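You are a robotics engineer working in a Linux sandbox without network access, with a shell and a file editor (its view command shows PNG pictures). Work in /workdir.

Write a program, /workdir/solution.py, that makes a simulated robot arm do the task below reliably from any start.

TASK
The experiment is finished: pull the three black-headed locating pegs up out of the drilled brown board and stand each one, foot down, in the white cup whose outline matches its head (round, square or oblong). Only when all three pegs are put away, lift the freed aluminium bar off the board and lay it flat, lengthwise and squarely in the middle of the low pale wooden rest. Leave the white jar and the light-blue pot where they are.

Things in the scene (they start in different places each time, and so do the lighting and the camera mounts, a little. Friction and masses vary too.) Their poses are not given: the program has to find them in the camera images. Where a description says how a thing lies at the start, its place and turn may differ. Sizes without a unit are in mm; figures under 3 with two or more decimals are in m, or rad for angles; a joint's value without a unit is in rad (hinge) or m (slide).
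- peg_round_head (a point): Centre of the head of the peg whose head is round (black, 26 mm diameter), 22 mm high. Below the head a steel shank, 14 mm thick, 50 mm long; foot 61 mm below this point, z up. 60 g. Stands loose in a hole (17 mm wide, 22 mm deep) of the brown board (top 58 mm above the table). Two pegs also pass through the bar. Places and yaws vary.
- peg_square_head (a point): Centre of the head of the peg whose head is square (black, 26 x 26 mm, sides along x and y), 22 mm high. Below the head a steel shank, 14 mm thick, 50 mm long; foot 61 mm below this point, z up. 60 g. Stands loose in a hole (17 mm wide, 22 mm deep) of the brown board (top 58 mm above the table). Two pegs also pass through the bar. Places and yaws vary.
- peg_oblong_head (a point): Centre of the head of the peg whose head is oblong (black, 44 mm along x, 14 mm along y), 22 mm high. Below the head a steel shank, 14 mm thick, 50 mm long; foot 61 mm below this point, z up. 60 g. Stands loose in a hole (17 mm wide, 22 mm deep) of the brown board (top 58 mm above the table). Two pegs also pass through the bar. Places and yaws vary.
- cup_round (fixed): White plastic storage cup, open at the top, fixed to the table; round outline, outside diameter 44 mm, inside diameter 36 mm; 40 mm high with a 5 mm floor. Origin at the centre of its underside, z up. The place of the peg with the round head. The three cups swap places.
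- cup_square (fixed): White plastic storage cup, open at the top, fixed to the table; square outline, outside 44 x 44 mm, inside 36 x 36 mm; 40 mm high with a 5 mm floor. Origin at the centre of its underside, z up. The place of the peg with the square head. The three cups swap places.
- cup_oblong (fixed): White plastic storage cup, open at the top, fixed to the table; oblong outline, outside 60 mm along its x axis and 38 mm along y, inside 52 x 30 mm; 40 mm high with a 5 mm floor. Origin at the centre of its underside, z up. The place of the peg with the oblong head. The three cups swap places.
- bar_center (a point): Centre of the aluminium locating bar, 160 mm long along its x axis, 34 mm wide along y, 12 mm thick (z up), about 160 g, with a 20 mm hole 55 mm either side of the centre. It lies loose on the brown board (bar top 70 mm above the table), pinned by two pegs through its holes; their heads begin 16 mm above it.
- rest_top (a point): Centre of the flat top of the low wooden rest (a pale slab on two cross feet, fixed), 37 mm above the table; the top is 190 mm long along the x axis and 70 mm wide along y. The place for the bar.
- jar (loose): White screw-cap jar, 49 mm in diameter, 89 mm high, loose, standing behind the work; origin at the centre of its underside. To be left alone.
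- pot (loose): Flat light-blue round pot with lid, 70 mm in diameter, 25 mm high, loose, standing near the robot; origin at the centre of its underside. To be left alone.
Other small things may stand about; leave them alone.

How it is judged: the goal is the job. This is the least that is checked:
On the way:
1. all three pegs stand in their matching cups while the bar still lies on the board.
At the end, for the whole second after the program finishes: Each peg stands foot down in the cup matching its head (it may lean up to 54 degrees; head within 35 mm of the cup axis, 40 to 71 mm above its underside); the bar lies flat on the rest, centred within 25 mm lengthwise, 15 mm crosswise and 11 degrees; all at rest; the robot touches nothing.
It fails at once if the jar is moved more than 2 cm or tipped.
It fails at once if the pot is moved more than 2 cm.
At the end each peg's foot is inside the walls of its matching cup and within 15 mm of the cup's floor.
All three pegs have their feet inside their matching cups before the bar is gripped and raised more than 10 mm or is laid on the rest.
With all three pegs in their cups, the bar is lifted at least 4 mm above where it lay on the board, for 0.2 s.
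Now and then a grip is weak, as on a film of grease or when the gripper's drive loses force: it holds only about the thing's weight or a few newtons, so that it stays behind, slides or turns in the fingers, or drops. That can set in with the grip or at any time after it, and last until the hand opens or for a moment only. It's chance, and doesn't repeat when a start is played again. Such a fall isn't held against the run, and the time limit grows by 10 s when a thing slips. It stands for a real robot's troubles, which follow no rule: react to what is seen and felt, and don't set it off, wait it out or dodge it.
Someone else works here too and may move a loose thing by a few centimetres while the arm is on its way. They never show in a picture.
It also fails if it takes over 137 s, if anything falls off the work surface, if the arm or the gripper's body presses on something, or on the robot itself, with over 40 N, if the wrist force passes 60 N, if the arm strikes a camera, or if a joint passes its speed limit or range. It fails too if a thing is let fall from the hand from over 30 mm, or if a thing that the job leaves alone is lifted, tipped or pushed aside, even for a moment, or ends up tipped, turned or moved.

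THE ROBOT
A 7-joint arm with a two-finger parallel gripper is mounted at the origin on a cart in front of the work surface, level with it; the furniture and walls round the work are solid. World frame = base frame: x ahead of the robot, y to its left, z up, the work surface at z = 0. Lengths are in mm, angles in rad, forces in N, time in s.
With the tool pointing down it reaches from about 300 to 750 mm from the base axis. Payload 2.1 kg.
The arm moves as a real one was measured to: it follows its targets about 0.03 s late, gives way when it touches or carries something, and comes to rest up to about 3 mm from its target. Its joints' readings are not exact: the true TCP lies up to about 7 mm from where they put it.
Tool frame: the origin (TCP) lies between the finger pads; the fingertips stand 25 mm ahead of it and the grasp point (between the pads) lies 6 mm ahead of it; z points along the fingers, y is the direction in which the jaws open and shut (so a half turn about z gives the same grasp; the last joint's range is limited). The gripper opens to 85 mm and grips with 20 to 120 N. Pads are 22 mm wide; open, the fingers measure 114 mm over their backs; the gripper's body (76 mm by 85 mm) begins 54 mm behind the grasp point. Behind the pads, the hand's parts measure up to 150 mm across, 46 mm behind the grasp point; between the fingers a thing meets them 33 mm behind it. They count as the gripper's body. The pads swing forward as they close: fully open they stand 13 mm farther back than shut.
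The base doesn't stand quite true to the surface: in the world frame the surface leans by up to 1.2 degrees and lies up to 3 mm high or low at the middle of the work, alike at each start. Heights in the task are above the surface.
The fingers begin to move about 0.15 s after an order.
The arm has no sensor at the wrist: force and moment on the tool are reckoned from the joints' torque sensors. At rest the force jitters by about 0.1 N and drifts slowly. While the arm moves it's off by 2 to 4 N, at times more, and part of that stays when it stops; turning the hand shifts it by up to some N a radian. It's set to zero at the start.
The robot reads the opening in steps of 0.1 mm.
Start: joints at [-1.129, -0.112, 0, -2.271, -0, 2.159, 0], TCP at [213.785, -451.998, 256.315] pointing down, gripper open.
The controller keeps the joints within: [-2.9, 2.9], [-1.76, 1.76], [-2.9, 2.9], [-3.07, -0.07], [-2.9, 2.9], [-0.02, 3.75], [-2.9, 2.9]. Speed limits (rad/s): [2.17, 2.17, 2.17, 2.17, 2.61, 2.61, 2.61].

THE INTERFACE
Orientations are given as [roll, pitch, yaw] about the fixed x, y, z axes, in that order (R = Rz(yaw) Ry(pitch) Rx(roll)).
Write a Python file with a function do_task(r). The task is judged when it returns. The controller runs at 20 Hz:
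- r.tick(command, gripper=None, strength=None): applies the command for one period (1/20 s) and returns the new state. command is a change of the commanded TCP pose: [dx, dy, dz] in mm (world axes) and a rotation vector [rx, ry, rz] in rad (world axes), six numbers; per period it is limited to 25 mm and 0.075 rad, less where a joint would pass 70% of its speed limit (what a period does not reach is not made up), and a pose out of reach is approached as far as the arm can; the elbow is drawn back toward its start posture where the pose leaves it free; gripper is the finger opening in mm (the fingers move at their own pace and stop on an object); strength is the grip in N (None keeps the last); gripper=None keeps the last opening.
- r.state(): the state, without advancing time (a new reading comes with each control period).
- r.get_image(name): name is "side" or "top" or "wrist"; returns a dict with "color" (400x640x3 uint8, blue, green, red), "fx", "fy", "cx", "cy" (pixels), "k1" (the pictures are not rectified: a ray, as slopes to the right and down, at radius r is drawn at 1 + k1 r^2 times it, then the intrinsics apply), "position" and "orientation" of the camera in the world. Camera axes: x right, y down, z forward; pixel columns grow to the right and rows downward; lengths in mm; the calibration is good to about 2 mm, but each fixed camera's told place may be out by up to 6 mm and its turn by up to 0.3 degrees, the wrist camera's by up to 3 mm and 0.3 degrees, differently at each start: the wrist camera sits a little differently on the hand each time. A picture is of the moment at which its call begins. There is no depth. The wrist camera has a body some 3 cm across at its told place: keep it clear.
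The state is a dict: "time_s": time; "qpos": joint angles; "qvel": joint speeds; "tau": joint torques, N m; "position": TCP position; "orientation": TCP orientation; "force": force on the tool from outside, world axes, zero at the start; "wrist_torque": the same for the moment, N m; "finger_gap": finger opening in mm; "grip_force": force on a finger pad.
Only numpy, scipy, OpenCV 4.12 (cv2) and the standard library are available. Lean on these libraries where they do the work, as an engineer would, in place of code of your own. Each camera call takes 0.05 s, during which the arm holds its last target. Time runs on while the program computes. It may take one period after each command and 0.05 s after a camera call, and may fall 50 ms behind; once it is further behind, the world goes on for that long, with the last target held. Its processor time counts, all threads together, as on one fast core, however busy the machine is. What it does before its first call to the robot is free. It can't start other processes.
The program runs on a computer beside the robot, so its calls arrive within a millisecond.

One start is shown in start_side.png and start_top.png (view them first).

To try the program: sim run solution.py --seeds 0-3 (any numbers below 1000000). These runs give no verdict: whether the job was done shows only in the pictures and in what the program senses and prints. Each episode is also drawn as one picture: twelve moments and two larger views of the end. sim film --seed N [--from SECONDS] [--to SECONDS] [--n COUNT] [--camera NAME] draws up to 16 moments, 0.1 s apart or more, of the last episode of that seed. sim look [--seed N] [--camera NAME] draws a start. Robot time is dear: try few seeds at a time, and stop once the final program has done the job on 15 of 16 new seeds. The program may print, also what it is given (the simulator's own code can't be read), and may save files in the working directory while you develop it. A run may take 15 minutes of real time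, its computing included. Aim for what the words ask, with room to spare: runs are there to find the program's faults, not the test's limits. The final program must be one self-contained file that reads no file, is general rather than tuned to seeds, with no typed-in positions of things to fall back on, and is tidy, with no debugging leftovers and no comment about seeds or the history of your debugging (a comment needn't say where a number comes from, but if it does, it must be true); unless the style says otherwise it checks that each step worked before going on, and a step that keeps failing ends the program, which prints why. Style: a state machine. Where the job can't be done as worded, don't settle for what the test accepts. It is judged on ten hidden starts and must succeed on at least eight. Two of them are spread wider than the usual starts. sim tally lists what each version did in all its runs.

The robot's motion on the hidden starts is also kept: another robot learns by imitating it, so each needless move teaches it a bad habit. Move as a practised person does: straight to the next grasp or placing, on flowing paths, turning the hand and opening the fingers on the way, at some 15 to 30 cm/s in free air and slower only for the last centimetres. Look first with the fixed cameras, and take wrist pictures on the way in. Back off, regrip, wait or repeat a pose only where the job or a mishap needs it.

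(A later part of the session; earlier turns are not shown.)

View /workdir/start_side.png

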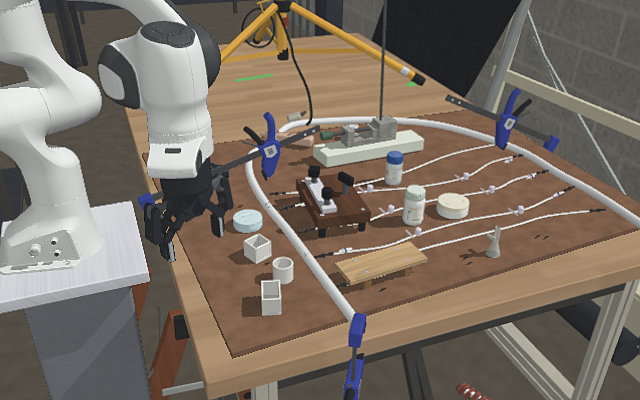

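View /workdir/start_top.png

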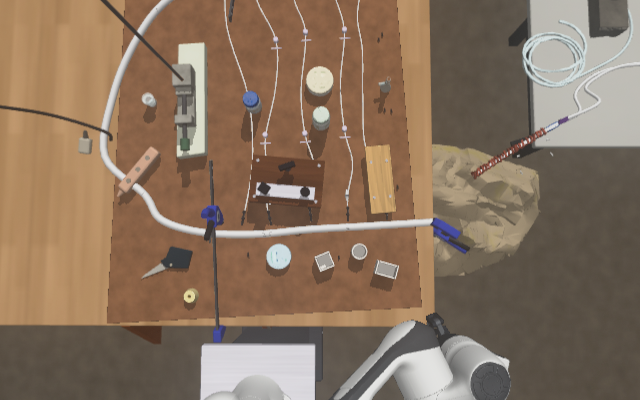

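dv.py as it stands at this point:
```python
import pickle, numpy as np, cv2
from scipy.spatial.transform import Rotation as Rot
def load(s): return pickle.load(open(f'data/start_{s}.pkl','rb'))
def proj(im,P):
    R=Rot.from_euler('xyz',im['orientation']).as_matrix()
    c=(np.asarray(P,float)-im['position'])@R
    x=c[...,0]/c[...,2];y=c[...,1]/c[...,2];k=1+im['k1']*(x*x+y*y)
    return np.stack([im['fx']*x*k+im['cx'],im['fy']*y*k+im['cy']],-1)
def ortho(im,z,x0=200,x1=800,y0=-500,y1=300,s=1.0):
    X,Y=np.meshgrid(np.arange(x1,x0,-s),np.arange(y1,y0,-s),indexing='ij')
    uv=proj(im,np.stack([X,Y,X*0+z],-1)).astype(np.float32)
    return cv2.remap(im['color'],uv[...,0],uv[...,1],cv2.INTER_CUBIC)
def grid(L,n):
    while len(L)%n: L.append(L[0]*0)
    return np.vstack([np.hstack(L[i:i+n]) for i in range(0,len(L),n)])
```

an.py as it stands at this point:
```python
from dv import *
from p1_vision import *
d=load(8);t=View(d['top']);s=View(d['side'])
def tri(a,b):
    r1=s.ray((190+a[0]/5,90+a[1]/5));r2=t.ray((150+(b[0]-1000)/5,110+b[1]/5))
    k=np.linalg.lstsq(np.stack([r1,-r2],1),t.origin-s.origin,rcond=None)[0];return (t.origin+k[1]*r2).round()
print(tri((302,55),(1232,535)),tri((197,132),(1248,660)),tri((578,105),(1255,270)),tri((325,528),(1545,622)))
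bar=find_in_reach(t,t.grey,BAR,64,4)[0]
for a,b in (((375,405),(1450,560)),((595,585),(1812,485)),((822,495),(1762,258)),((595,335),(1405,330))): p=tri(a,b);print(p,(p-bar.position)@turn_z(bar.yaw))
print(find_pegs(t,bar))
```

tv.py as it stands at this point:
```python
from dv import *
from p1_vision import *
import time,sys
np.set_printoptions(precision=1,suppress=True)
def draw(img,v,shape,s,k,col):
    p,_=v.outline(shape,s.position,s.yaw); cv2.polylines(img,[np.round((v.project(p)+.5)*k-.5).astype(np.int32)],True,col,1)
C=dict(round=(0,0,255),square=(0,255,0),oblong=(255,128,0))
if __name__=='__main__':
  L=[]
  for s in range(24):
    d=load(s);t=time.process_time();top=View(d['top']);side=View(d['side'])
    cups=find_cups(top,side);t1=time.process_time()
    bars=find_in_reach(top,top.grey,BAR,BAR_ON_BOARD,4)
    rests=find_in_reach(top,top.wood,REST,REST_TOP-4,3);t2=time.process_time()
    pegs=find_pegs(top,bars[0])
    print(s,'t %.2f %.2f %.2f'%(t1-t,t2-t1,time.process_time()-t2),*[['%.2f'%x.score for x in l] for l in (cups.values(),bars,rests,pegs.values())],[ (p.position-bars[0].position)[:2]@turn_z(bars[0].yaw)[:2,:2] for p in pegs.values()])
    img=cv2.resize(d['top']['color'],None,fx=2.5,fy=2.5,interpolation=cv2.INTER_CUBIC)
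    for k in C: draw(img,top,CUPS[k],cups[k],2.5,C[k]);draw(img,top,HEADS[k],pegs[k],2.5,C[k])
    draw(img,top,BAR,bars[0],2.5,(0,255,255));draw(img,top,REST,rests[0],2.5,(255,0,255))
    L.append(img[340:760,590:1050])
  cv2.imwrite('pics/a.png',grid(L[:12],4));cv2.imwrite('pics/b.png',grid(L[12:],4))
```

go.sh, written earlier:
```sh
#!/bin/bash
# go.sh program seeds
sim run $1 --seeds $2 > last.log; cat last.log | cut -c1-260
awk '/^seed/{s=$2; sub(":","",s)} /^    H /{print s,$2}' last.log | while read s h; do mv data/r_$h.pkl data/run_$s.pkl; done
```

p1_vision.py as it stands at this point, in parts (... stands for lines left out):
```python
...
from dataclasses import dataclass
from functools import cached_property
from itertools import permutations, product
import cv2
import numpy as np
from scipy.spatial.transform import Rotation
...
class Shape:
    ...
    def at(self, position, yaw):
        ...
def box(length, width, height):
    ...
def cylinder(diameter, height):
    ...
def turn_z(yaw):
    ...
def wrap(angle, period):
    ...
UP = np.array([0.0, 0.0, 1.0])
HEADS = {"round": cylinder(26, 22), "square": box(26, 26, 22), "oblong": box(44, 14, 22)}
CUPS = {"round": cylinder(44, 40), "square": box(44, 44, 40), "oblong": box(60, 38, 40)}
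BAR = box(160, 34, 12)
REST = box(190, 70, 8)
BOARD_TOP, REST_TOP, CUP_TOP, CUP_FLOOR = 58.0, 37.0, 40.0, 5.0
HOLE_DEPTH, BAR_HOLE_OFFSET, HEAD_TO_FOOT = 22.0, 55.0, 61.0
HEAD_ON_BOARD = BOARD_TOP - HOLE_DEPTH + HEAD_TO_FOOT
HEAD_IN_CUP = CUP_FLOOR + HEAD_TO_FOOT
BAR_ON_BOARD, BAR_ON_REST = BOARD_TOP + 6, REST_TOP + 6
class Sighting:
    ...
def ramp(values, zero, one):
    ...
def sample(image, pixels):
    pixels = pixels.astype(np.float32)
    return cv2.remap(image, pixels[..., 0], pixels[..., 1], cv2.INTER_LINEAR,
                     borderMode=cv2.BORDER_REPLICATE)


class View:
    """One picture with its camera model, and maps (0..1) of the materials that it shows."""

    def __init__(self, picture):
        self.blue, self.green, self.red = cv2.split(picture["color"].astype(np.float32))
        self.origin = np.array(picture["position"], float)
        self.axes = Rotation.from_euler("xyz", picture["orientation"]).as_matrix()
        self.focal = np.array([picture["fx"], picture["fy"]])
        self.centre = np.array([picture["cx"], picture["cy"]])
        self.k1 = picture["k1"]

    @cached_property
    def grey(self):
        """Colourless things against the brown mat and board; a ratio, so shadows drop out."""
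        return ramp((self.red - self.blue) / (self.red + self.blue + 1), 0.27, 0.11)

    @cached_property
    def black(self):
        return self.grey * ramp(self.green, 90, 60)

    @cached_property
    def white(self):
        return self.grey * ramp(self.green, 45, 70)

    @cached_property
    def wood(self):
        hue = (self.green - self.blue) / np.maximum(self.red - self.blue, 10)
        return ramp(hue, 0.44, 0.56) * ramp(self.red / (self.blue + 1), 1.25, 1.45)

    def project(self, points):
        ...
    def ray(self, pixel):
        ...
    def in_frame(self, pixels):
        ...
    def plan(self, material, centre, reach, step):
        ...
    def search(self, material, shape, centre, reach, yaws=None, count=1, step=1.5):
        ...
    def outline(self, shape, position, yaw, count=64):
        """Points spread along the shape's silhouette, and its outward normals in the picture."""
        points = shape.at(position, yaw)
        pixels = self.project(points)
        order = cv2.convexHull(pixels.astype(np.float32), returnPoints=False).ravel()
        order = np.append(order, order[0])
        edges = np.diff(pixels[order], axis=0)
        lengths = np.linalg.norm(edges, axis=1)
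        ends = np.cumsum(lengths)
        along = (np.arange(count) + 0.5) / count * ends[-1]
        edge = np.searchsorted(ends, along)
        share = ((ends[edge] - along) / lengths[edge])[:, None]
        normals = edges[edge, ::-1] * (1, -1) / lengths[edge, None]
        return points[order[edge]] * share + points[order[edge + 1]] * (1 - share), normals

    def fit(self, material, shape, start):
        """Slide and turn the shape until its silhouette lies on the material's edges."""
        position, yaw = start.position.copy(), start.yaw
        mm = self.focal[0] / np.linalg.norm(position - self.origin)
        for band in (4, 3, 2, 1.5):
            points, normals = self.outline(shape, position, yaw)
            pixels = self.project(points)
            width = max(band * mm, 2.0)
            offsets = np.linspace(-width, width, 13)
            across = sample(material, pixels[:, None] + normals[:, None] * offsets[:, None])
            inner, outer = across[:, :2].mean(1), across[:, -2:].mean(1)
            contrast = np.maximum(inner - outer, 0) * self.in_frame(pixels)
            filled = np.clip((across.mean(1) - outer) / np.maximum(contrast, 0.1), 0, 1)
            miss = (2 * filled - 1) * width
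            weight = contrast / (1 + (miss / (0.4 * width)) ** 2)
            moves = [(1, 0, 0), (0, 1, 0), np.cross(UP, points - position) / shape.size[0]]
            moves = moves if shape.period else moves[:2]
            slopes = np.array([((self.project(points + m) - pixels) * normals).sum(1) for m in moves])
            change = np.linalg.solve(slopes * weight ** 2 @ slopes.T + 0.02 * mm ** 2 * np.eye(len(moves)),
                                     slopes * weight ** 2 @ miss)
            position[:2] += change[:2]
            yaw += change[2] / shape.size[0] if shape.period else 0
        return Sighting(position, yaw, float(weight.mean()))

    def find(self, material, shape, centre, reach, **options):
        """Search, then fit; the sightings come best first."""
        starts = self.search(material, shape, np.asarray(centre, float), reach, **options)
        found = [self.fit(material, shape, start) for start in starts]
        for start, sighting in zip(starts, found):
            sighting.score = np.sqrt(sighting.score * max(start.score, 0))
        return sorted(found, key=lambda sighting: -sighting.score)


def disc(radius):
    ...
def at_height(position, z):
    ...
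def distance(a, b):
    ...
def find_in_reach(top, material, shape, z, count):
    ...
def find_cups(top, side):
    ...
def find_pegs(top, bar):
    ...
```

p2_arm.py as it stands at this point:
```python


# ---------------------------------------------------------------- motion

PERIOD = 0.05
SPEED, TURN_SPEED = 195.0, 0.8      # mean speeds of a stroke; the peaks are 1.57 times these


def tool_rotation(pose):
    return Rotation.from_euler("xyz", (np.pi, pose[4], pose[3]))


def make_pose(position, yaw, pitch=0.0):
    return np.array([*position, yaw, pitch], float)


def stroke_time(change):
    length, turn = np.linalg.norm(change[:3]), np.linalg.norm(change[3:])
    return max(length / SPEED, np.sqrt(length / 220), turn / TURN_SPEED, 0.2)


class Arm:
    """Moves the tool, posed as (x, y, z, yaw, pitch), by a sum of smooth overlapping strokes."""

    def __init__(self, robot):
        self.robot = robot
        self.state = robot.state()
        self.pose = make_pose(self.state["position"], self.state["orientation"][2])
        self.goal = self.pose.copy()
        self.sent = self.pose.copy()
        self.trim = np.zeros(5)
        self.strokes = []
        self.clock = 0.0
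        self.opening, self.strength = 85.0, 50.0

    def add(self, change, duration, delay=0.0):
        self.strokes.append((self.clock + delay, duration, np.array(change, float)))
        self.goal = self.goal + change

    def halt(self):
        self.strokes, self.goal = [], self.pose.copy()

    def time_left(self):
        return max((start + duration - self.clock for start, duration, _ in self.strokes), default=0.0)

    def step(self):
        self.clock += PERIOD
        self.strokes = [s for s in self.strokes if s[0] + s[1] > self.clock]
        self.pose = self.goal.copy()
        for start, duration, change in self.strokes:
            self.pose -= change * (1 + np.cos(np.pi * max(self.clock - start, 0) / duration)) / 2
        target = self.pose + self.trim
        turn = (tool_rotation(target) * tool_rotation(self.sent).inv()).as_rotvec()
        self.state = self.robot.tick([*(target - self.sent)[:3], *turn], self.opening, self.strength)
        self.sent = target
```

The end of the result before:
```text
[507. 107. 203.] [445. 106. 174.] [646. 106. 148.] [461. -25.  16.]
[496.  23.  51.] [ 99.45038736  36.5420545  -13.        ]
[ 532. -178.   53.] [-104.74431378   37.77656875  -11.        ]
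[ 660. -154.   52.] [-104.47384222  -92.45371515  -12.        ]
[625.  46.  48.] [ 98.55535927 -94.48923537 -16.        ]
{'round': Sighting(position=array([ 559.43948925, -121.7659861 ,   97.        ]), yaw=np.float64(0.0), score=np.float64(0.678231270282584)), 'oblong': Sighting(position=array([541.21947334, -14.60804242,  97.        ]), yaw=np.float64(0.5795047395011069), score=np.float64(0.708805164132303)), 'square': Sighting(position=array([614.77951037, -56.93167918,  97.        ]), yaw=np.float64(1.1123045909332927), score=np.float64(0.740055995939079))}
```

```bash
cd /workdir; python3 - <<'E'
s=open('p1_vision.py').read()
s=s.replace("ramp(self.green, 90, 60)","ramp(self.green, 100, 72)").replace("ramp(hue, 0.44, 0.56)","ramp(hue, 0.43, 0.51)")
s=s.replace('''    def fit(self, material, shape, start):
        """Slide and turn the shape until its silhouette lies on the material's edges."""''','''    def fit(self, material, shape, start, free_height=False, hidden=None):
        """Slide and turn the shape until its silhouette lies on the material's visible edges."""''')
s=s.replace('''            filled =''','''            if hidden is not None:
                contrast *= 1 - sample(hidden, pixels[None])[0]
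            filled =''')
s=s.replace('''            moves = [(1, 0, 0), (0, 1, 0), np.cross(UP, points - position) / shape.size[0]]
            moves = moves if shape.period else moves[:2]
''','''            spin = np.cross(UP, points - position) / shape.size[0]
            moves = [(1, 0, 0), (0, 1, 0), UP * free_height, spin * bool(shape.period)]
''').replace("np.eye(len(moves))","np.eye(4)").replace('''            position[:2] += change[:2]
            yaw += change[2] / shape.size[0] if shape.period else 0
''','''            position += change[:3]
            yaw += change[3] / shape.size[0]
''')
s=s.replace("centre, reach, **options):","centre, reach, free_height=False, hidden=None, **options):").replace("shape, start) for start","shape, start, free_height, hidden) for start")
s=s.replace('''    @cached_property
    def wood''','''    @cached_property
    def hand(self):
        """In a wrist picture, what the black fingers and a peg between them may cover."""
        return cv2.dilate(self.grey * ramp(self.green, 65, 50), np.ones((13, 13), np.uint8))

    @cached_property
    def wood''')
open('p1_vision.py','w').write(s)
E
cat > p2_arm.py <<'E'


# ---------------------------------------------------------------- motion

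PERIOD = 0.05
SPEED, TURN_SPEED = 170.0, 0.7      # mean speeds of a stroke; its peaks are 1.9 times these
GRIP_STRENGTH = 50.0
FINGERTIP = 25.0                    # ahead of the TCP


class Mishap(Exception):
    """A step did not work."""


def tool_rotation(pose):
    return Rotation.from_euler("xyz", (np.pi, pose[4], pose[3]))


def make_pose(position, yaw=0.0, pitch=0.0):
    return np.array([*position, yaw, pitch], float)


def progress(phase):
    """Share of a minimum-jerk stroke done at this share of its time."""
    phase = np.clip(phase, 0, 1)
    return phase ** 3 * (10 - 15 * phase + 6 * phase ** 2)


def phase_at(part, whole):
    """Share of its time that a stroke of length `whole` needs to cover `part`."""
    phases = np.linspace(0, 1, 41)
    return np.interp(part / max(whole, 1e-6), progress(phases), phases)


def stroke_time(change):
    length, turn = np.linalg.norm(change[:3]), np.linalg.norm(change[3:])
    return max(length / SPEED, np.sqrt(length / 100), turn / TURN_SPEED, np.sqrt(turn), 2 * PERIOD)


class Arm:
    """Moves the tool, posed as (x, y, z, yaw, pitch), by a sum of smooth overlapping strokes."""

    def __init__(self, robot):
        self.robot = robot
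        self.state = robot.state()
        self.pose = make_pose(self.state["position"], self.state["orientation"][2])
        self.goal = self.pose.copy()
        self.strokes = []
        self.clock = 0.0
        self.opening = 85.0
        self.held_width = None
        self.forces = [np.array(self.state["force"])] * 8

    def add(self, change, duration=None, delay=0.0):
        self.strokes.append((self.clock + delay, duration or stroke_time(change), change))
        self.goal = self.goal + change

    def halt(self):
        self.strokes, self.goal = [], self.pose.copy()

    def planned(self, clock):
        return self.goal - sum(change * (1 - progress((clock - start) / duration))
                               for start, duration, change in self.strokes)

    def time_left(self):
        return max((start + duration - self.clock for start, duration, _ in self.strokes), default=0.0)

    def step(self):
        """One control period along the planned strokes."""
        self.clock += PERIOD
        self.strokes = [s for s in self.strokes if s[0] + s[1] > self.clock]
        before, self.pose = self.pose, self.planned(self.clock)
        shift = (self.pose - before)[:3]
        turn = (tool_rotation(self.pose) * tool_rotation(before).inv()).as_rotvec()
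        self.state = self.robot.tick([*shift, *turn], self.opening, GRIP_STRENGTH)
        self.forces = self.forces[1:] + [np.array(self.state["force"])]
        if self.held_width and self.state["finger_gap"] < self.held_width - 6:
            self.held_width = None
            raise Mishap("it slipped out of the fingers")

    def push(self):
        """The force on the tool that has newly set in."""
        return self.forces[-1] - np.median(self.forces[:5], axis=0)

    def rise(self, height):
        if height > self.goal[2]:
            self.add(make_pose(UP * (height - self.goal[2])))

    def travel(self, goal, leave, cruise, arrive):
        """Plan an arc: straight up to height `leave`, across at `cruise`, straight down from `arrive`."""
        self.rise(cruise)
        delay = 0.0
        while self.planned(self.clock + delay)[2] < min(leave, self.goal[2] - 1):
            delay += PERIOD
        across = (goal - self.goal) * (1, 1, 0, 1, 1)
        duration = stroke_time(across)
        tail = duration * min(phase_at(1.5, np.linalg.norm(across * (1, 1, 0, 40, 60))), 0.3)
        delay = max(delay - tail, 0.0)
        across[2] = cruise - self.goal[2]
        duration = stroke_time(across)
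        self.add(across, duration, delay)
        down = goal - self.goal
        lead = stroke_time(down) * phase_at(cruise - arrive, -down[2])
        self.add(down, delay=max(delay + duration - tail - lead, 0.0))

    def run_until_near(self, gap):
        """Go on until the tool is within `gap` of the goal in plan and has all but turned."""
        while np.linalg.norm((self.goal - self.pose) * (1, 1, 0, 60, 60)) > gap:
            self.step()

    def finish(self, touch):
        """Go on to the goal, or stop and return True if the tool is pushed up by `touch`."""
        while self.strokes:
            self.step()
            if self.push()[2] > touch:
                self.halt()
                return True
        return False

    def set_down(self, depth):
        """Run the planned descent out into a slow one, up to `depth` further, until it touches."""
        self.add(make_pose(-UP * depth), depth / 20, max(self.time_left() - 0.45, 0.0))
        return self.finish(touch=4.5)

    def grip(self, width):
        self.opening = 0.0
        for count in range(30):
            gap = self.state["finger_gap"]
            self.step()
            if count > 3 and abs(gap - self.state["finger_gap"]) < 0.3:
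                break
        if abs(self.state["finger_gap"] - width) > 5:
            raise Mishap(f"the fingers closed to {self.state['finger_gap']:.0f} mm, not {width:.0f} mm")
        self.held_width = self.state["finger_gap"]

    def release(self, opening):
        self.held_width, self.opening = None, opening
        free = min(self.state["finger_gap"] + 8, opening - 1)
        for _ in range(20):
            if self.state["finger_gap"] > free:
                return
            self.step()
        raise Mishap("the fingers did not open")
E
cat > p3_job.py <<'E'


HEAD_GRIP=10.0
def turn_to(yaw, period, start, position):
    bearing=np.arctan2(position[1],position[0])
    if not period: return float(np.clip(start,bearing-1.6,bearing+1.6))
    o=start+wrap(yaw-start,period)+period*np.arange(-2,3)
    return min((y for y in o if abs(y-bearing)<2.2),key=lambda y:abs(y-start))

def do_task(r):
    import time
    look=lambda n:View(r.get_image(n))
    top=look('top');side=look('side')
    cups=find_cups(top,side);bar=find_in_reach(top,top.grey,BAR,BAR_ON_BOARD,4)[0];pegs=find_pegs(top,bar)
    rest=find_in_reach(top,top.wood,REST,REST_TOP-4,3)[0]
    a=Arm(r)
    def rep(n,o,s,t): print('  %.1f'%a.state['time_s'],n,s.position-o.position,'yaw %.3f score %.2f cpu %.3f'%(s.yaw-o.yaw,s.score,time.process_time()-t))
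    try:
      for k in sorted(pegs,key=lambda k:distance(pegs[k].position,np.mean([c.position for c in cups.values()],0))):
        p=pegs[k];H=HEADS[k];c=cups[k]
        yaw=turn_to(p.yaw,H.period,a.goal[3],p.position)
        a.travel(make_pose(p.position+UP*HEAD_GRIP,yaw),112,170,150)
        a.run_until_near(150);a.opening=H.size[1]+26
        a.run_until_near(10)
        v=look('wrist');t=time.process_time();s=v.find(v.black,H,p.position,20,yaws=[p.yaw])[0];rep(k,p,s,t)
        a.add(make_pose(s.position-p.position,wrap(s.yaw-p.yaw,H.period)),0.4)
        a.finish(10);a.grip(H.size[1]);print('   gap',a.held_width,a.push(),a.state['position']-a.goal[:3])
        a.travel(make_pose(at_height(c.position,HEAD_IN_CUP+HEAD_GRIP+8),turn_to(0,0,a.goal[3],c.position)),150,170,135)
        a.run_until_near(10)
        v=look('wrist');t=time.process_time();s=v.find(v.white,CUPS[k],c.position,18,hidden=v.hand,yaws=[c.yaw])[0];rep('cup',c,s,t)
        a.add(make_pose(s.position-c.position),0.4)
        print('   touch',a.set_down(18),a.state['position'][2]-HEAD_IN_CUP-HEAD_GRIP)
        a.release(H.size[1]+22)
      yaw=turn_to(bar.yaw,np.pi,a.goal[3],bar.position)
      a.travel(make_pose(bar.position+UP*22,yaw),112,150,130)
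      a.run_until_near(150);a.opening=60
      a.run_until_near(10)
      v=look('wrist');t=time.process_time();s=v.find(v.white,BAR,bar.position,50,free_height=True,hidden=v.hand,step=3,yaws=bar.yaw+np.arange(-4,5)*.1)[0];rep('bar',bar,s,t)
      a.add(make_pose(s.position-bar.position,wrap(s.yaw-bar.yaw,np.pi)),0.4)
      print(a.finish(8));a.grip(34)
      a.travel(make_pose(at_height(rest.position,BAR_ON_REST+22+8),turn_to(rest.yaw,np.pi,a.goal[3],rest.position)),100,125,100)
      a.run_until_near(10)
      v=look('wrist');t=time.process_time();s=v.find(v.wood,REST,rest.position,18,hidden=v.hand,step=3,yaws=[rest.yaw])[0];rep('rest',rest,s,t)
      a.add(make_pose(s.position-rest.position),0.4)
      print('   touch',a.set_down(18),a.state['position'][2]-BAR_ON_REST-22)
      a.release(60);a.rise(150);a.finish(20);look('wrist')
    except Mishap as e:
      print('MISHAP',e,a.state['time_s'],a.pose)
      a.opening=80
      for _ in range(4):a.step()
      a.halt()
      for _ in range(25):a.step()
      look('wrist')
E
cat p1_vision.py p2_arm.py p3_job.py rec.py > dev.py; time ./go.sh dev.py 0-7
```

```text
seed 0: ran (24.6 s, 0.2 s of it while the program computed)
  peaks (forces smoothed over 0.04 s; joint_speed as a share of its limit): {'wrist_N': 8.98, 'joint_speed': 0.6}
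  printed:
      2.6 round [-0.83 -4.41  0.  ] yaw 0.000 score 0.77 cpu 0.004
       gap 24.38 [-0.2  -0.25 -0.73] [ 0.27 -0.9   0.19]
      5.7 cup [-0.98 -5.61  0.  ] yaw 0.000 score 0.64 cpu 0.004
       touch True -0.06600425619230066
      8.8 square [-0.22 -3.68  0.  ] yaw 0.003 score 0.73 cpu 0.000
       gap 25.228 [-0.03 -0.19  0.1 ] [ 0.23 -0.89  0.1 ]
      11.6 cup [-1.21 -4.62  0.  ] yaw 0.004 score 0.62 cpu 0.004
       touch True -0.8670970910100948
      14.1 oblong [ 0.99 -3.14  0.  ] yaw -0.006 score 0.79 cpu 0.000
       gap 13.25 [-0.56  0.08 -0.41] [ 0.36 -1.05  0.13]
      17.4 cup [-0.92 -4.23  0.  ] yaw 0.010 score 0.59 cpu 0.004
       touch True 0.13369690045736604
      20.4 bar [-2.18 -3.65 11.97] yaw 0.026 score 0.68 cpu 0.008
    False
    MISHAP the fingers closed to 0 mm, not 34 mm 21.7 [ 571.8  -106.05   97.97   -1.86    0.  ]
    H e8760e end 23.2
seed 1: ran (25.47 s, 0.22 s of it while the program computed)
  peaks (forces smoothed over 0.04 s; joint_speed as a share of its limit): {'wrist_N': 6.0, 'joint_speed': 0.63}
  printed:
      2.9 oblong [  7.61 -12.11   0.  ] yaw 0.015 score 0.71 cpu 0.004
       gap 13.25 [-0.2   0.33 -0.15] [ 0.47 -0.06 -0.13]
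      5.5 cup [  5.86 -12.87   0.  ] yaw 0.004 score 0.63 cpu 0.004
       touch True -0.5498158239289808
      8.0 round [  6.31 -11.35   0.  ] yaw 0.000 score 0.72 cpu 0.000
       gap 24.486 [ 0.01  0.07 -0.44] [ 0.58 -0.54  0.24]
      11.6 cup [  5.23 -13.89   0.  ] yaw 0.000 score 0.64 cpu 0.004
       touch True 0.5630283783901149
      15.2 square [  6.68 -11.35   0.  ] yaw 0.050 score 0.53 cpu 0.004
       gap 25.44 [-0.02  0.39 -0.27] [ 0.1  -0.45 -0.05]
      18.4 cup [  5.93 -13.53   0.  ] yaw -0.014 score 0.62 cpu 0.004
       touch True -0.27116307963100894
      21.2 bar [ 3.07 -6.21 11.62] yaw 0.019 score 0.68 cpu 0.008
    False
    MISHAP the fingers closed to 0 mm, not 34 mm 22.5667 [561.   -70.65  97.62  -1.29   0.  ]
    H 2f415a end 24.0667
seed 2: ran (26.52 s, 0.22 s of it while the program computed)
  peaks (forces smoothed over 0.04 s; joint_speed as a share of its limit): {'wrist_N': 15.87, 'joint_speed': 0.71}
  printed:
      2.6 oblong [-1.17 -4.22  0.  ] yaw 0.005 score 0.67 cpu 0.004
       gap 13.25 [-0.14 -0.14 -0.28] [ 0.09 -0.73 -0.08]
      5.0 cup [-0.67 -4.47  0.  ] yaw -0.026 score 0.67 cpu 0.004
       touch True -0.5747503347705418
      7.5 round [-1.21 -4.47  0.  ] yaw 0.000 score 0.59 cpu 0.004
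       gap 24.486 [-0.05 -0.25 -0.5 ] [ 0.13 -0.86  0.06]
      10.8 cup [-0.97 -5.23  0.  ] yaw 0.000 score 0.71 cpu 0.004
       touch True -0.059352821399841105
      14.0 square [-1.91 -3.13  0.  ] yaw 0.009 score 0.73 cpu 0.000
       gap 25.228 [-0.52  0.55 -0.35] [ 0.1  -0.82 -0.02]
      17.2 cup [-1.63 -5.24  0.  ] yaw 0.012 score 0.62 cpu 0.004
       touch True 0.2625982016880073
      20.0 bar [-3.3  -5.31  9.93] yaw -0.005 score 0.79 cpu 0.008
    False
      23.4 rest [-1.56 -5.12  0.  ] yaw 0.007 score 0.23 cpu 0.004
       touch True 10.356857291225637
    H 14c257 end 25.1167
seed 3: ran (24.42 s, 0.22 s of it while the program computed)
  peaks (forces smoothed over 0.04 s; joint_speed as a share of its limit): {'wrist_N': 7.95, 'joint_speed': 0.31}
  printed:
      2.5 round [2.23 2.76 0.  ] yaw 0.000 score 0.80 cpu 0.004
       gap 24.486 [-0.36  0.09 -0.68] [ 0.28 -0.85  0.06]
      5.4 cup [1.18 2.8  0.  ] yaw 0.000 score 0.65 cpu 0.000
       touch True -0.14804359622326047
      8.8 oblong [2.18 5.22 0.  ] yaw 0.018 score 0.80 cpu 0.004
       gap 13.25 [-0.27  0.16 -0.56] [-0.23 -1.23 -0.12]
      11.6 cup [1.04 2.66 0.  ] yaw 0.016 score 0.64 cpu 0.004
       touch True -0.3968546975260381
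      14.2 square [1.56 3.64 0.  ] yaw 0.008 score 0.68 cpu 0.004
       gap 25.228 [ 0.08 -0.09 -0.15] [-0.13 -1.06  0.03]
      17.4 cup [0.76 2.16 0.  ] yaw -0.003 score 0.65 cpu 0.000
       touch True 0.026484902437204028
      20.2 bar [ 0.92 -3.63 13.57] yaw -0.013 score 0.66 cpu 0.008
    False
    MISHAP the fingers closed to 0 mm, not 34 mm 21.5167 [ 537.2  -123.4    99.57    1.63    0.  ]
    H 05994c end 23.0167
seed 4: ran (27.95 s, 0.2 s of it while the program computed)
  peaks (forces smoothed over 0.04 s; joint_speed as a share of its limit): {'wrist_N': 16.66, 'joint_speed': 0.59}
  printed:
      2.8 square [ 6.78 -2.27  0.  ] yaw 0.013 score 0.66 cpu 0.000
       gap 25.228 [-0.29  0.49 -0.8 ] [ 0.46 -0.91  0.24]
      6.0 cup [ 6.7  -5.72  0.  ] yaw 0.025 score 0.67 cpu 0.004
       touch True 0.20488499124735426
      9.4 round [ 7.16 -1.42  0.  ] yaw 0.000 score 0.59 cpu 0.004
       gap 24.38 [-0.28 -0.04  0.02] [ 0.53 -0.94  0.17]
      12.7 cup [ 7.05 -5.38  0.  ] yaw 0.000 score 0.71 cpu 0.004
       touch True -0.5813698063181931
      15.8 oblong [ 7.85 -1.94  0.  ] yaw 0.067 score 0.66 cpu 0.004
       gap 13.25 [-0.39 -0.25 -0.67] [ 0.45 -0.99  0.07]
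      18.8 cup [ 6.85 -4.74  0.  ] yaw -0.009 score 0.52 cpu 0.004
       touch True -0.25733175101346717
      21.4 bar [ 7.86 -2.01  4.24] yaw 0.007 score 0.69 cpu 0.008
    False
      24.7 rest [  3.03 -10.86   0.  ] yaw 0.001 score 0.07 cpu 0.004
       touch True 4.402977464691801
    H 6fe171 end 26.55
seed 5: ran (27.28 s, 0.23 s of it while the program computed)
  peaks (forces smoothed over 0.04 s; joint_speed as a share of its limit): {'wrist_N': 19.18, 'joint_speed': 0.3}
  printed:
      2.9 oblong [-0.34 -2.68  0.  ] yaw 0.017 score 0.68 cpu 0.004
       gap 13.25 [-0.48 -0.16 -0.09] [-0.13 -1.07 -0.04]
      5.8 cup [-0.29 -4.78  0.  ] yaw 0.028 score 0.71 cpu 0.004
       touch True 0.18832263865677135
      9.0 round [-0.42 -1.58  0.  ] yaw 0.000 score 0.60 cpu 0.004
       gap 24.38 [ 0.13  0.13 -0.94] [-0.06 -1.11  0.05]
      12.5 cup [ 0.79 -3.54  0.  ] yaw 0.000 score 0.80 cpu 0.004
       touch True 3.6038759089266676
      15.8 square [ 0.21 -3.11  0.  ] yaw 0.072 score 0.70 cpu 0.004
       gap 25.228 [-0.39  0.05  0.03] [ 0.01 -1.24  0.02]
      18.8 cup [ 0.62 -4.54  0.  ] yaw 0.006 score 0.76 cpu 0.004
       touch True -0.5590701318094204
      21.6 bar [ 1.26 -4.17  9.69] yaw -0.005 score 0.76 cpu 0.012
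    False
      24.3 rest [ 0.68 -3.76  0.  ] yaw 0.007 score 0.32 cpu 0.004
       touch True 10.041027405006943
    H 3bc787 end 25.8833
seed 6: ran (24.2 s, 0.2 s of it while the program computed)
  peaks (forces smoothed over 0.04 s; joint_speed as a share of its limit): {'wrist_N': 10.01, 'joint_speed': 0.52}
  printed:
      2.6 oblong [ 1.45 -1.88  0.  ] yaw 0.021 score 0.74 cpu 0.004
       gap 13.25 [-0.51  0.14 -0.68] [ 0.6  -1.02  0.03]
      5.7 cup [ 0.22 -0.38  0.  ] yaw 0.021 score 0.57 cpu 0.004
       touch True -0.03599272517860186
      8.9 square [ 1.4  -1.15  0.  ] yaw 0.022 score 0.79 cpu 0.004
       gap 25.228 [-0.09  0.7  -0.63] [ 0.46 -0.93  0.1 ]
      11.9 cup [ 0.97 -0.48  0.  ] yaw 0.007 score 0.64 cpu 0.004
       touch True -0.15475452155308744
      14.7 round [ 2.26 -0.87  0.  ] yaw 0.000 score 0.69 cpu 0.004
       gap 24.38 [-0.22  0.4  -0.24] [ 0.57 -0.94  0.21]
      17.4 cup [ 1.16 -1.01  0.  ] yaw 0.000 score 0.67 cpu 0.004
       touch True -0.6995719806280505
      20.0 bar [ -0.76 -27.1   14.  ] yaw 0.005 score 0.65 cpu 0.007
    False
    MISHAP the fingers closed to 0 mm, not 34 mm 21.3 [ 563.31 -132.79  100.     -1.64    0.  ]
    H 483b30 end 22.8
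seed 7: ran (28.98 s, 0.23 s of it while the program computed)
  peaks (forces smoothed over 0.04 s; joint_speed as a share of its limit): {'wrist_N': 17.57, 'joint_speed': 0.36}
  printed:
      2.8 round [-0.15 -3.42  0.  ] yaw 0.000 score 0.78 cpu 0.004
       gap 24.38 [-0.2   0.24 -0.64] [ 0.43 -0.77  0.05]
      5.8 cup [-2.62 -3.94  0.  ] yaw 0.000 score 0.51 cpu 0.004
       touch True -0.04938093265117516
      8.9 oblong [ 1.08 -2.88  0.  ] yaw -0.020 score 0.64 cpu 0.004
       gap 13.25 [ 0.05  0.22 -0.4 ] [-0.13 -1.07 -0.23]
      12.6 cup [-1.39 -2.51  0.  ] yaw 0.017 score 0.57 cpu 0.004
       touch True -0.21863762812664334
      16.2 square [ 0.93 -1.98  0.  ] yaw 0.062 score 0.75 cpu 0.000
       gap 25.334 [-0.17  0.01 -0.35] [-0.   -0.75 -0.09]
      19.6 cup [-1.34 -3.07  0.  ] yaw 0.001 score 0.66 cpu 0.004
       touch True -0.10898729891681569
      22.8 bar [ 0.98 -3.04  6.48] yaw 0.017 score 0.62 cpu 0.008
    False
      25.9 rest [-1.27 -4.65  0.  ] yaw 0.012 score 0.26 cpu 0.004
       touch True 7.072323963570739
    H 18b2a9 end 27.5833
seed 0 drawn, picture: /workdir/pics/film_33_0.png
seed 1 drawn, picture: /workdir/pics/film_33_1.png
seed 2 drawn, picture: /workdir/pics/film_33_2.png
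seed 3 drawn, picture: /workdir/pics/film_33_3.png
seed 4 drawn, picture: /workdir/pics/film_33_4.png
seed 5 drawn, picture: /workdir/pics/film_33_5.png
seed 6 drawn, picture: /workdir/pics/film_33_6.png
seed 7 drawn, picture: /workdir/pics/film_33_7.png
8 run

real	1m28.947s
user	0m0.044s
sys	0m0.016s
```

```bash
cd /workdir; cat > an.py <<'E'
from dv import *
L=[]
for s,ks in ((0,[6]),(1,[4,6]),(3,[6]),(6,[6]),(2,[6,7]),(4,[4,7]),(5,[4,7])):
    T,I=pickle.load(open(f'data/run_{s}.pkl','rb'));W=[i for i in I if i[0]=='wrist']
    L+=[W[k][2]['color'] for k in ks]
    q=np.array([t[2]['qvel'] for t in T]);i=np.abs(q).max(1).argmax();print(s,T[i][2]['time_s'],q[i].round(2))
cv2.imwrite('pics/a.png',grid(L,3))
for s in range(8):
    T,I=pickle.load(open(f'data/run_{s}.pkl','rb'))
    print(s,[(round(t[2]['time_s'],2),round(t[2]['grip_force'],1),round(t[2]['finger_gap'],1)) for t in T if t[1]==0 and 0<t[2]['grip_force']<40])
E
python3 an.py
```

View /workdir/pics/a.png

```text
0 19.65 [ 0.43  0.02  0.17  0.06 -0.04  0.    1.57]
1 20.6167 [ 0.42  0.05  0.19  0.09 -0.04 -0.    1.63]
3 7.9667 [ 0.31  0.24  0.17  0.28 -0.   -0.04 -0.81]
6 1.8 [ 0.36  0.33  0.24  0.22 -0.11  0.1   1.36]
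2 19.3167 [ 0.46 -0.07  0.1  -0.08 -0.03  0.03  1.84]
4 23.8 [-0.36  0.17  0.1   0.26 -0.07 -0.11 -1.55]
5 23.6833 [-0.17  0.28 -0.26  0.42  0.17 -0.15  0.8 ]
0 [(21.45, 2.5, 24.3)]
1 [(3.92, 0.1, 19.2), (8.97, 0.0, 31.3), (16.22, 0.0, 31.3), (22.32, 1.2, 24.3), (22.37, 1.9, 16.7)]
2 [(21.07, 29.1, 32.0)]
3 []
4 []
5 [(10.33, 26.2, 24.9), (10.38, 7.9, 25.4), (10.43, 7.6, 25.4), (10.48, 6.9, 25.4), (10.53, 6.7, 25.4), (10.58, 6.7, 25.4), (10.63, 6.7, 25.4), (10.68, 6.7, 25.4), (10.73, 6.7, 25.4), (10.78, 6.7, 25.4), (10.83, 6.7, 25.4), (10.88, 6.7, 25.4), (10.93, 6.7, 25.4), (10.98, 6.7, 25.4), (11.03, 6.7, 25.4), (11.08, 6.7, 25.4), (11.13, 6.7, 25.4), (11.18, 6.6, 25.4), (22.58, 32.4, 32.0)]
6 []
7 [(17.23, 0.0, 31.3)]
```

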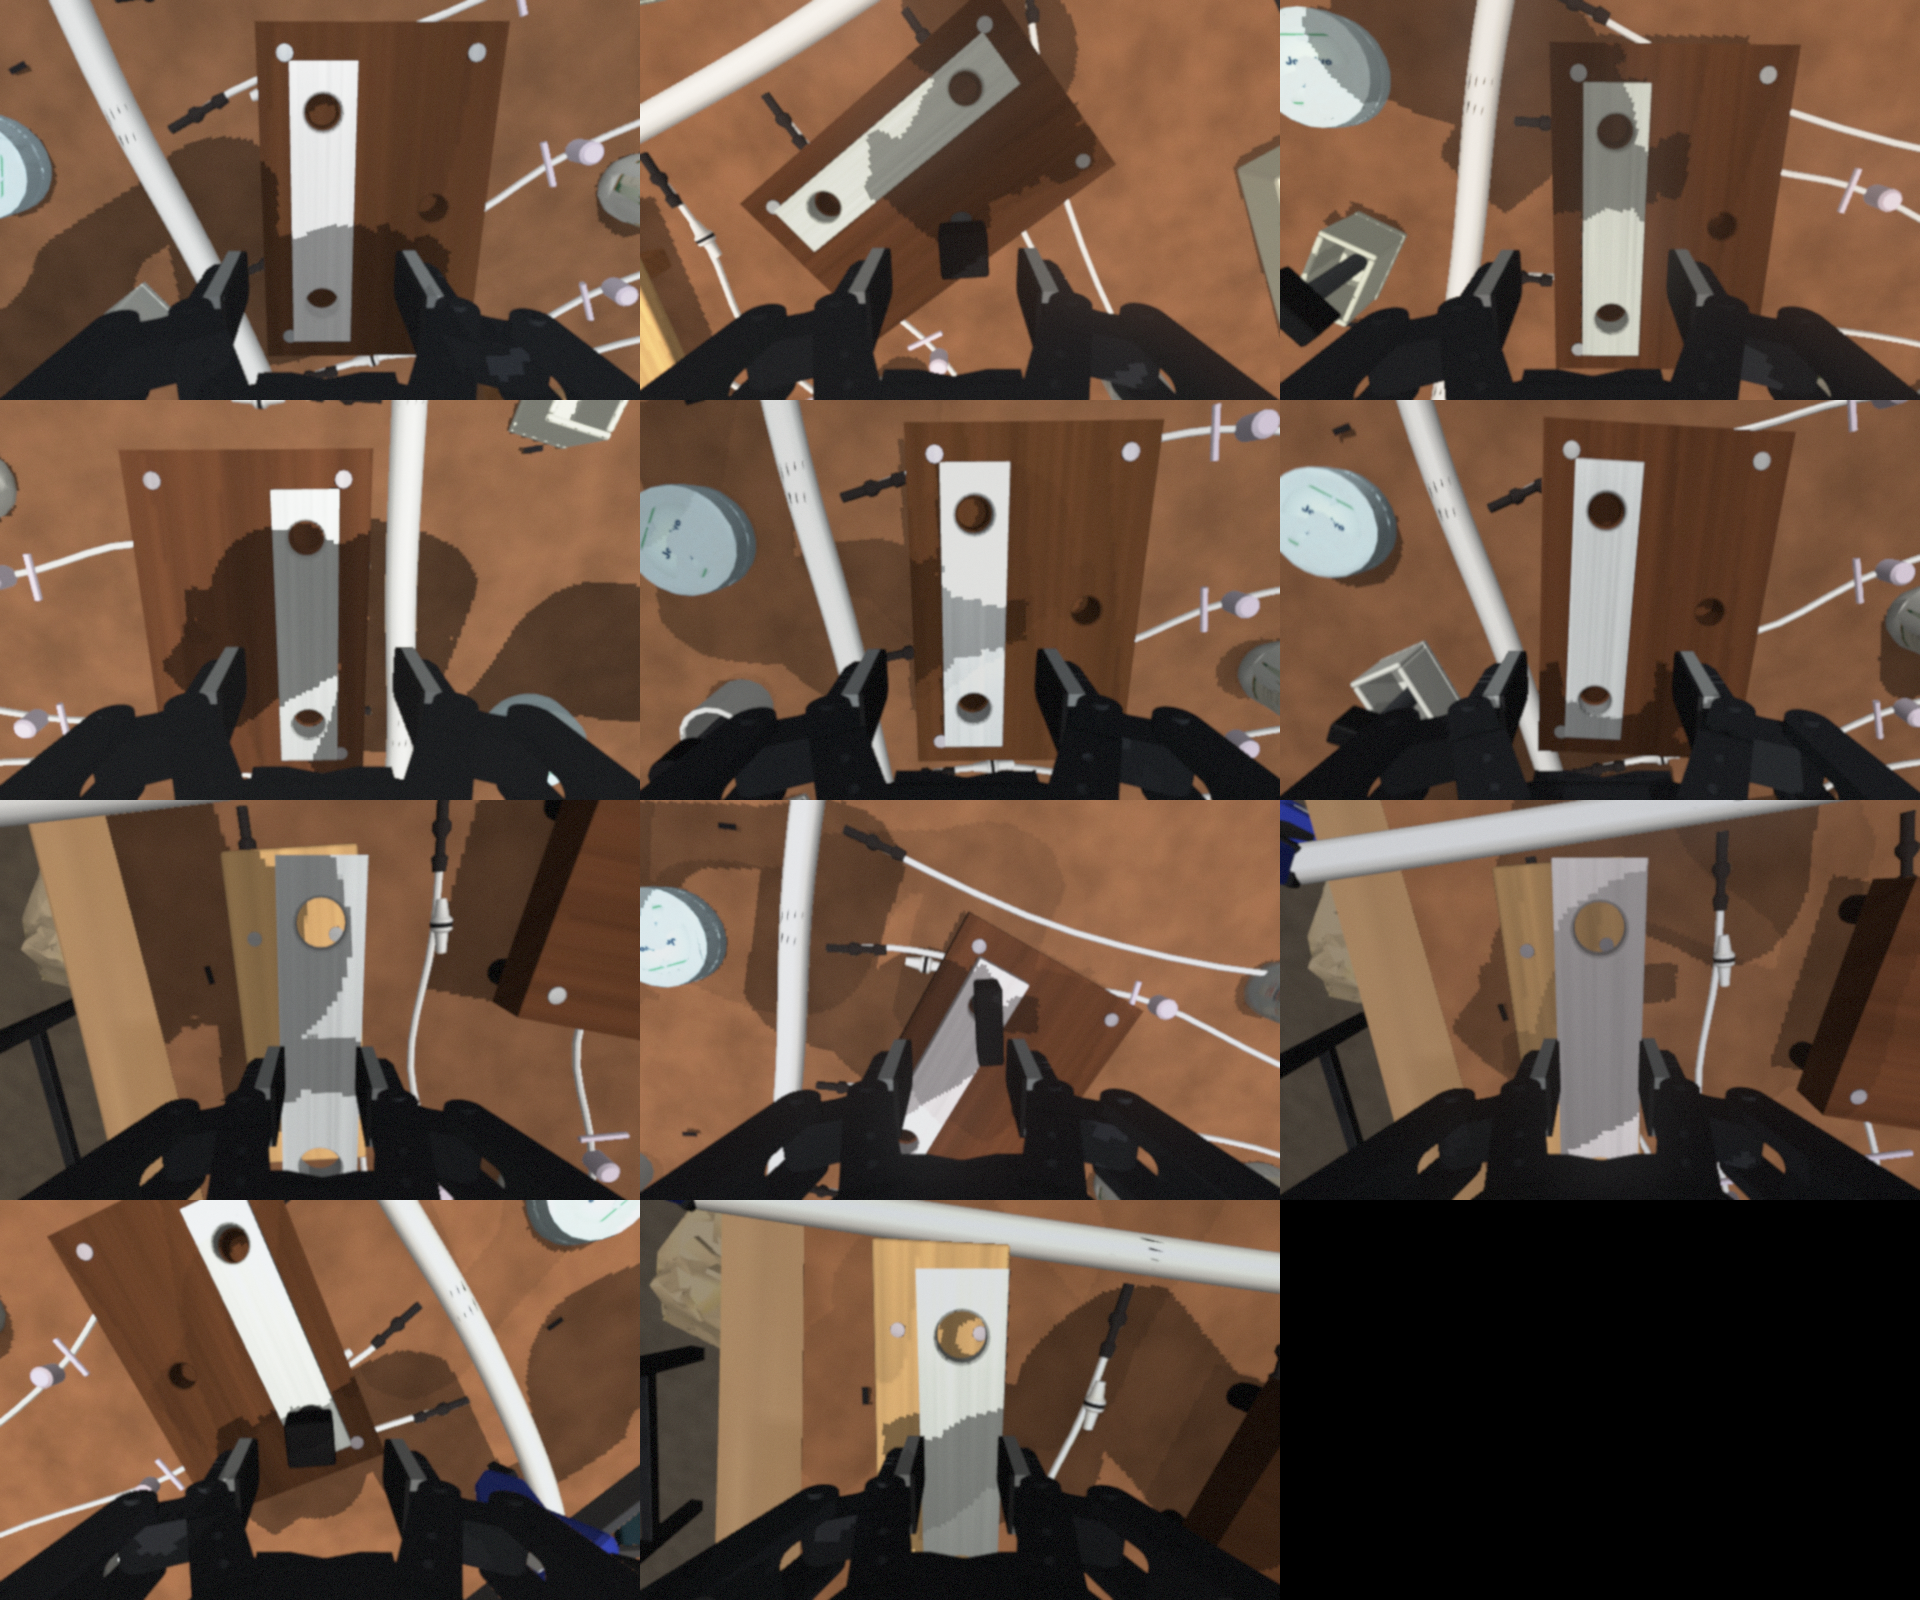

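```bash
cd /workdir; python3 - <<'E'
s=open('p1_vision.py').read()
s=s.replace('''            slopes = np.array([((self.project(points + m) - pixels) * normals).sum(1) for m in moves])
''','''            slopes = np.array([((self.project(points + m) - exact) * normals).sum(1) for m in moves]
                              + [np.ones(len(points))])
''').replace("np.eye(4)","np.diag([1, 1, 0.1, 1, 10])").replace('''            pixels = self.project(points)
            width''','''            exact = self.project(points)
            pixels = exact + blur * normals
            width''').replace("position, yaw = start.position.copy(), start.yaw","position, yaw, blur = start.position.copy(), start.yaw, 0.0").replace('''            yaw += change[3] / shape.size[0]
''','''            yaw += change[3] / shape.size[0]
            blur = np.clip(blur + change[4], -min(mm, 1.5), min(1.5 * mm, 2.0))
''').replace("(4, 3, 2, 1.5)","(6, 4, 3, 2, 2, 1.5) if free_height else (4, 3, 2, 1.5)")
open('p1_vision.py','w').write(s)
E
cat > an.py <<'E'
from tv import *
L=[]
for s in range(8):
    T,I=pickle.load(open(f'data/run_{s}.pkl','rb'));W=[i for i in I if i[0]=='wrist']
    top=View(I[0][2]);bar=find_in_reach(top,top.grey,BAR,64,4)[0]
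    print(s)
    for k in (0,2,4,6):
        v=View(W[k][2]);o=dict(step=3,yaws=bar.yaw+np.arange(-4,5)*.1);s0=v.search(v.white,BAR,bar.position,50,**o)[0];f=v.fit(v.white,BAR,s0,True,v.hand)
        print('  ',k,s0.position-bar.position,f.position-bar.position,'%.2f %.2f'%(s0.score,f.score))
    img=cv2.cvtColor((v.white*255).astype(np.uint8),8);draw(img,v,BAR,s0,1,(0,0,255));draw(img,v,BAR,f,1,(0,255,0));L.append(img)
cv2.imwrite('pics/a.png',grid(L,3))
E
python3 an.py
```

View /workdir/pics/a.png

```text
0
   0 [ -6. -21.   0.] [ -7.  -19.    8.1] 0.66 0.56
   2 [-3. -9.  0.] [-1.5 -4.7  5.8] 0.73 0.64
   4 [3. 3. 0.] [1.2 3.4 6.3] 0.56 0.27
   6 [-3. -6.  0.] [-1.9 -3.9  7.3] 0.82 0.64
1
   0 [  6. -12.   0.] [  4.7 -12.3   3.5] 0.70 0.60
   2 [6. 0. 0.] [ 2.2 -0.4  6.9] 0.52 0.26
   4 [  6. -12.   0.] [  6.2 -12.1   5.3] 0.82 0.85
   6 [  6. -15.   0.] [  4.  -10.    5.7] 0.83 0.78
2
   0 [ 0. -6.  0.] [-2.1 -5.5  4.2] 0.69 0.63
   2 [ 0. -3.  0.] [-1.3 -5.1  4.3] 0.73 0.74
   4 [ 0. -6.  0.] [-0.9 -4.1  5.6] 0.73 0.54
   6 [-3. -6.  0.] [-3.1 -5.3  6.4] 0.83 0.76
3
   0 [  3. -30.   0.] [  2.4 -27.2   2.5] 0.61 0.37
   2 [3. 3. 0.] [2.2 2.3 5.3] 0.76 0.64
   4 [0. 3. 0.] [1.2 2.2 4. ] 0.79 0.65
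   6 [0. 6. 0.] [1.3 2.6 4.7] 0.77 0.70
4
   0 [15. 27.  0.] [13.7 27.3  5.9] 0.61 0.49
   2 [9. 6. 0.] [10.5  3.5 10.9] 0.60 0.50
   4 [12. 12.  0.] [11.  12.1  3.2] 0.60 0.34
   6 [ 6. -3.  0.] [ 7.3 -2.2  2. ] 0.80 0.86
5
   0 [ 0. -3.  0.] [-1.4 -2.5  5.6] 0.52 0.39
   2 [ -3. -21.   0.] [ -2.5 -20.3   1.2] 0.74 0.59
   4 [ -3. -33.   0.] [ -2.8 -32.9   4.4] 0.70 0.61
   6 [ 0. -3.  0.] [ 1.2 -3.8  1.8] 0.79 0.87
6
   0 [  0. -15.   0.] [ -0.1 -15.3   3.4] 0.65 0.62
   2 [-3.  0.  0.] [ 2.1 -1.2  5.9] 0.42 0.51
   4 [0. 6. 0.] [ 5.2  5.8 16.1] 0.70 0.51
   6 [ 3. -3.  0.] [2.2 0.  6.6] 0.78 0.90
7
   0 [ -3. -18.   0.] [ -3.  -15.2   5.5] 0.64 0.37
   2 [ -3. -24.   0.] [ -2.7 -23.1   3.6] 0.73 0.53
   4 [ 3. -6.  0.] [ 0.6 -2.8  6.7] 0.72 0.64
   6 [3. 0. 0.] [ 0.8 -2.3  4.3] 0.78 0.69
```

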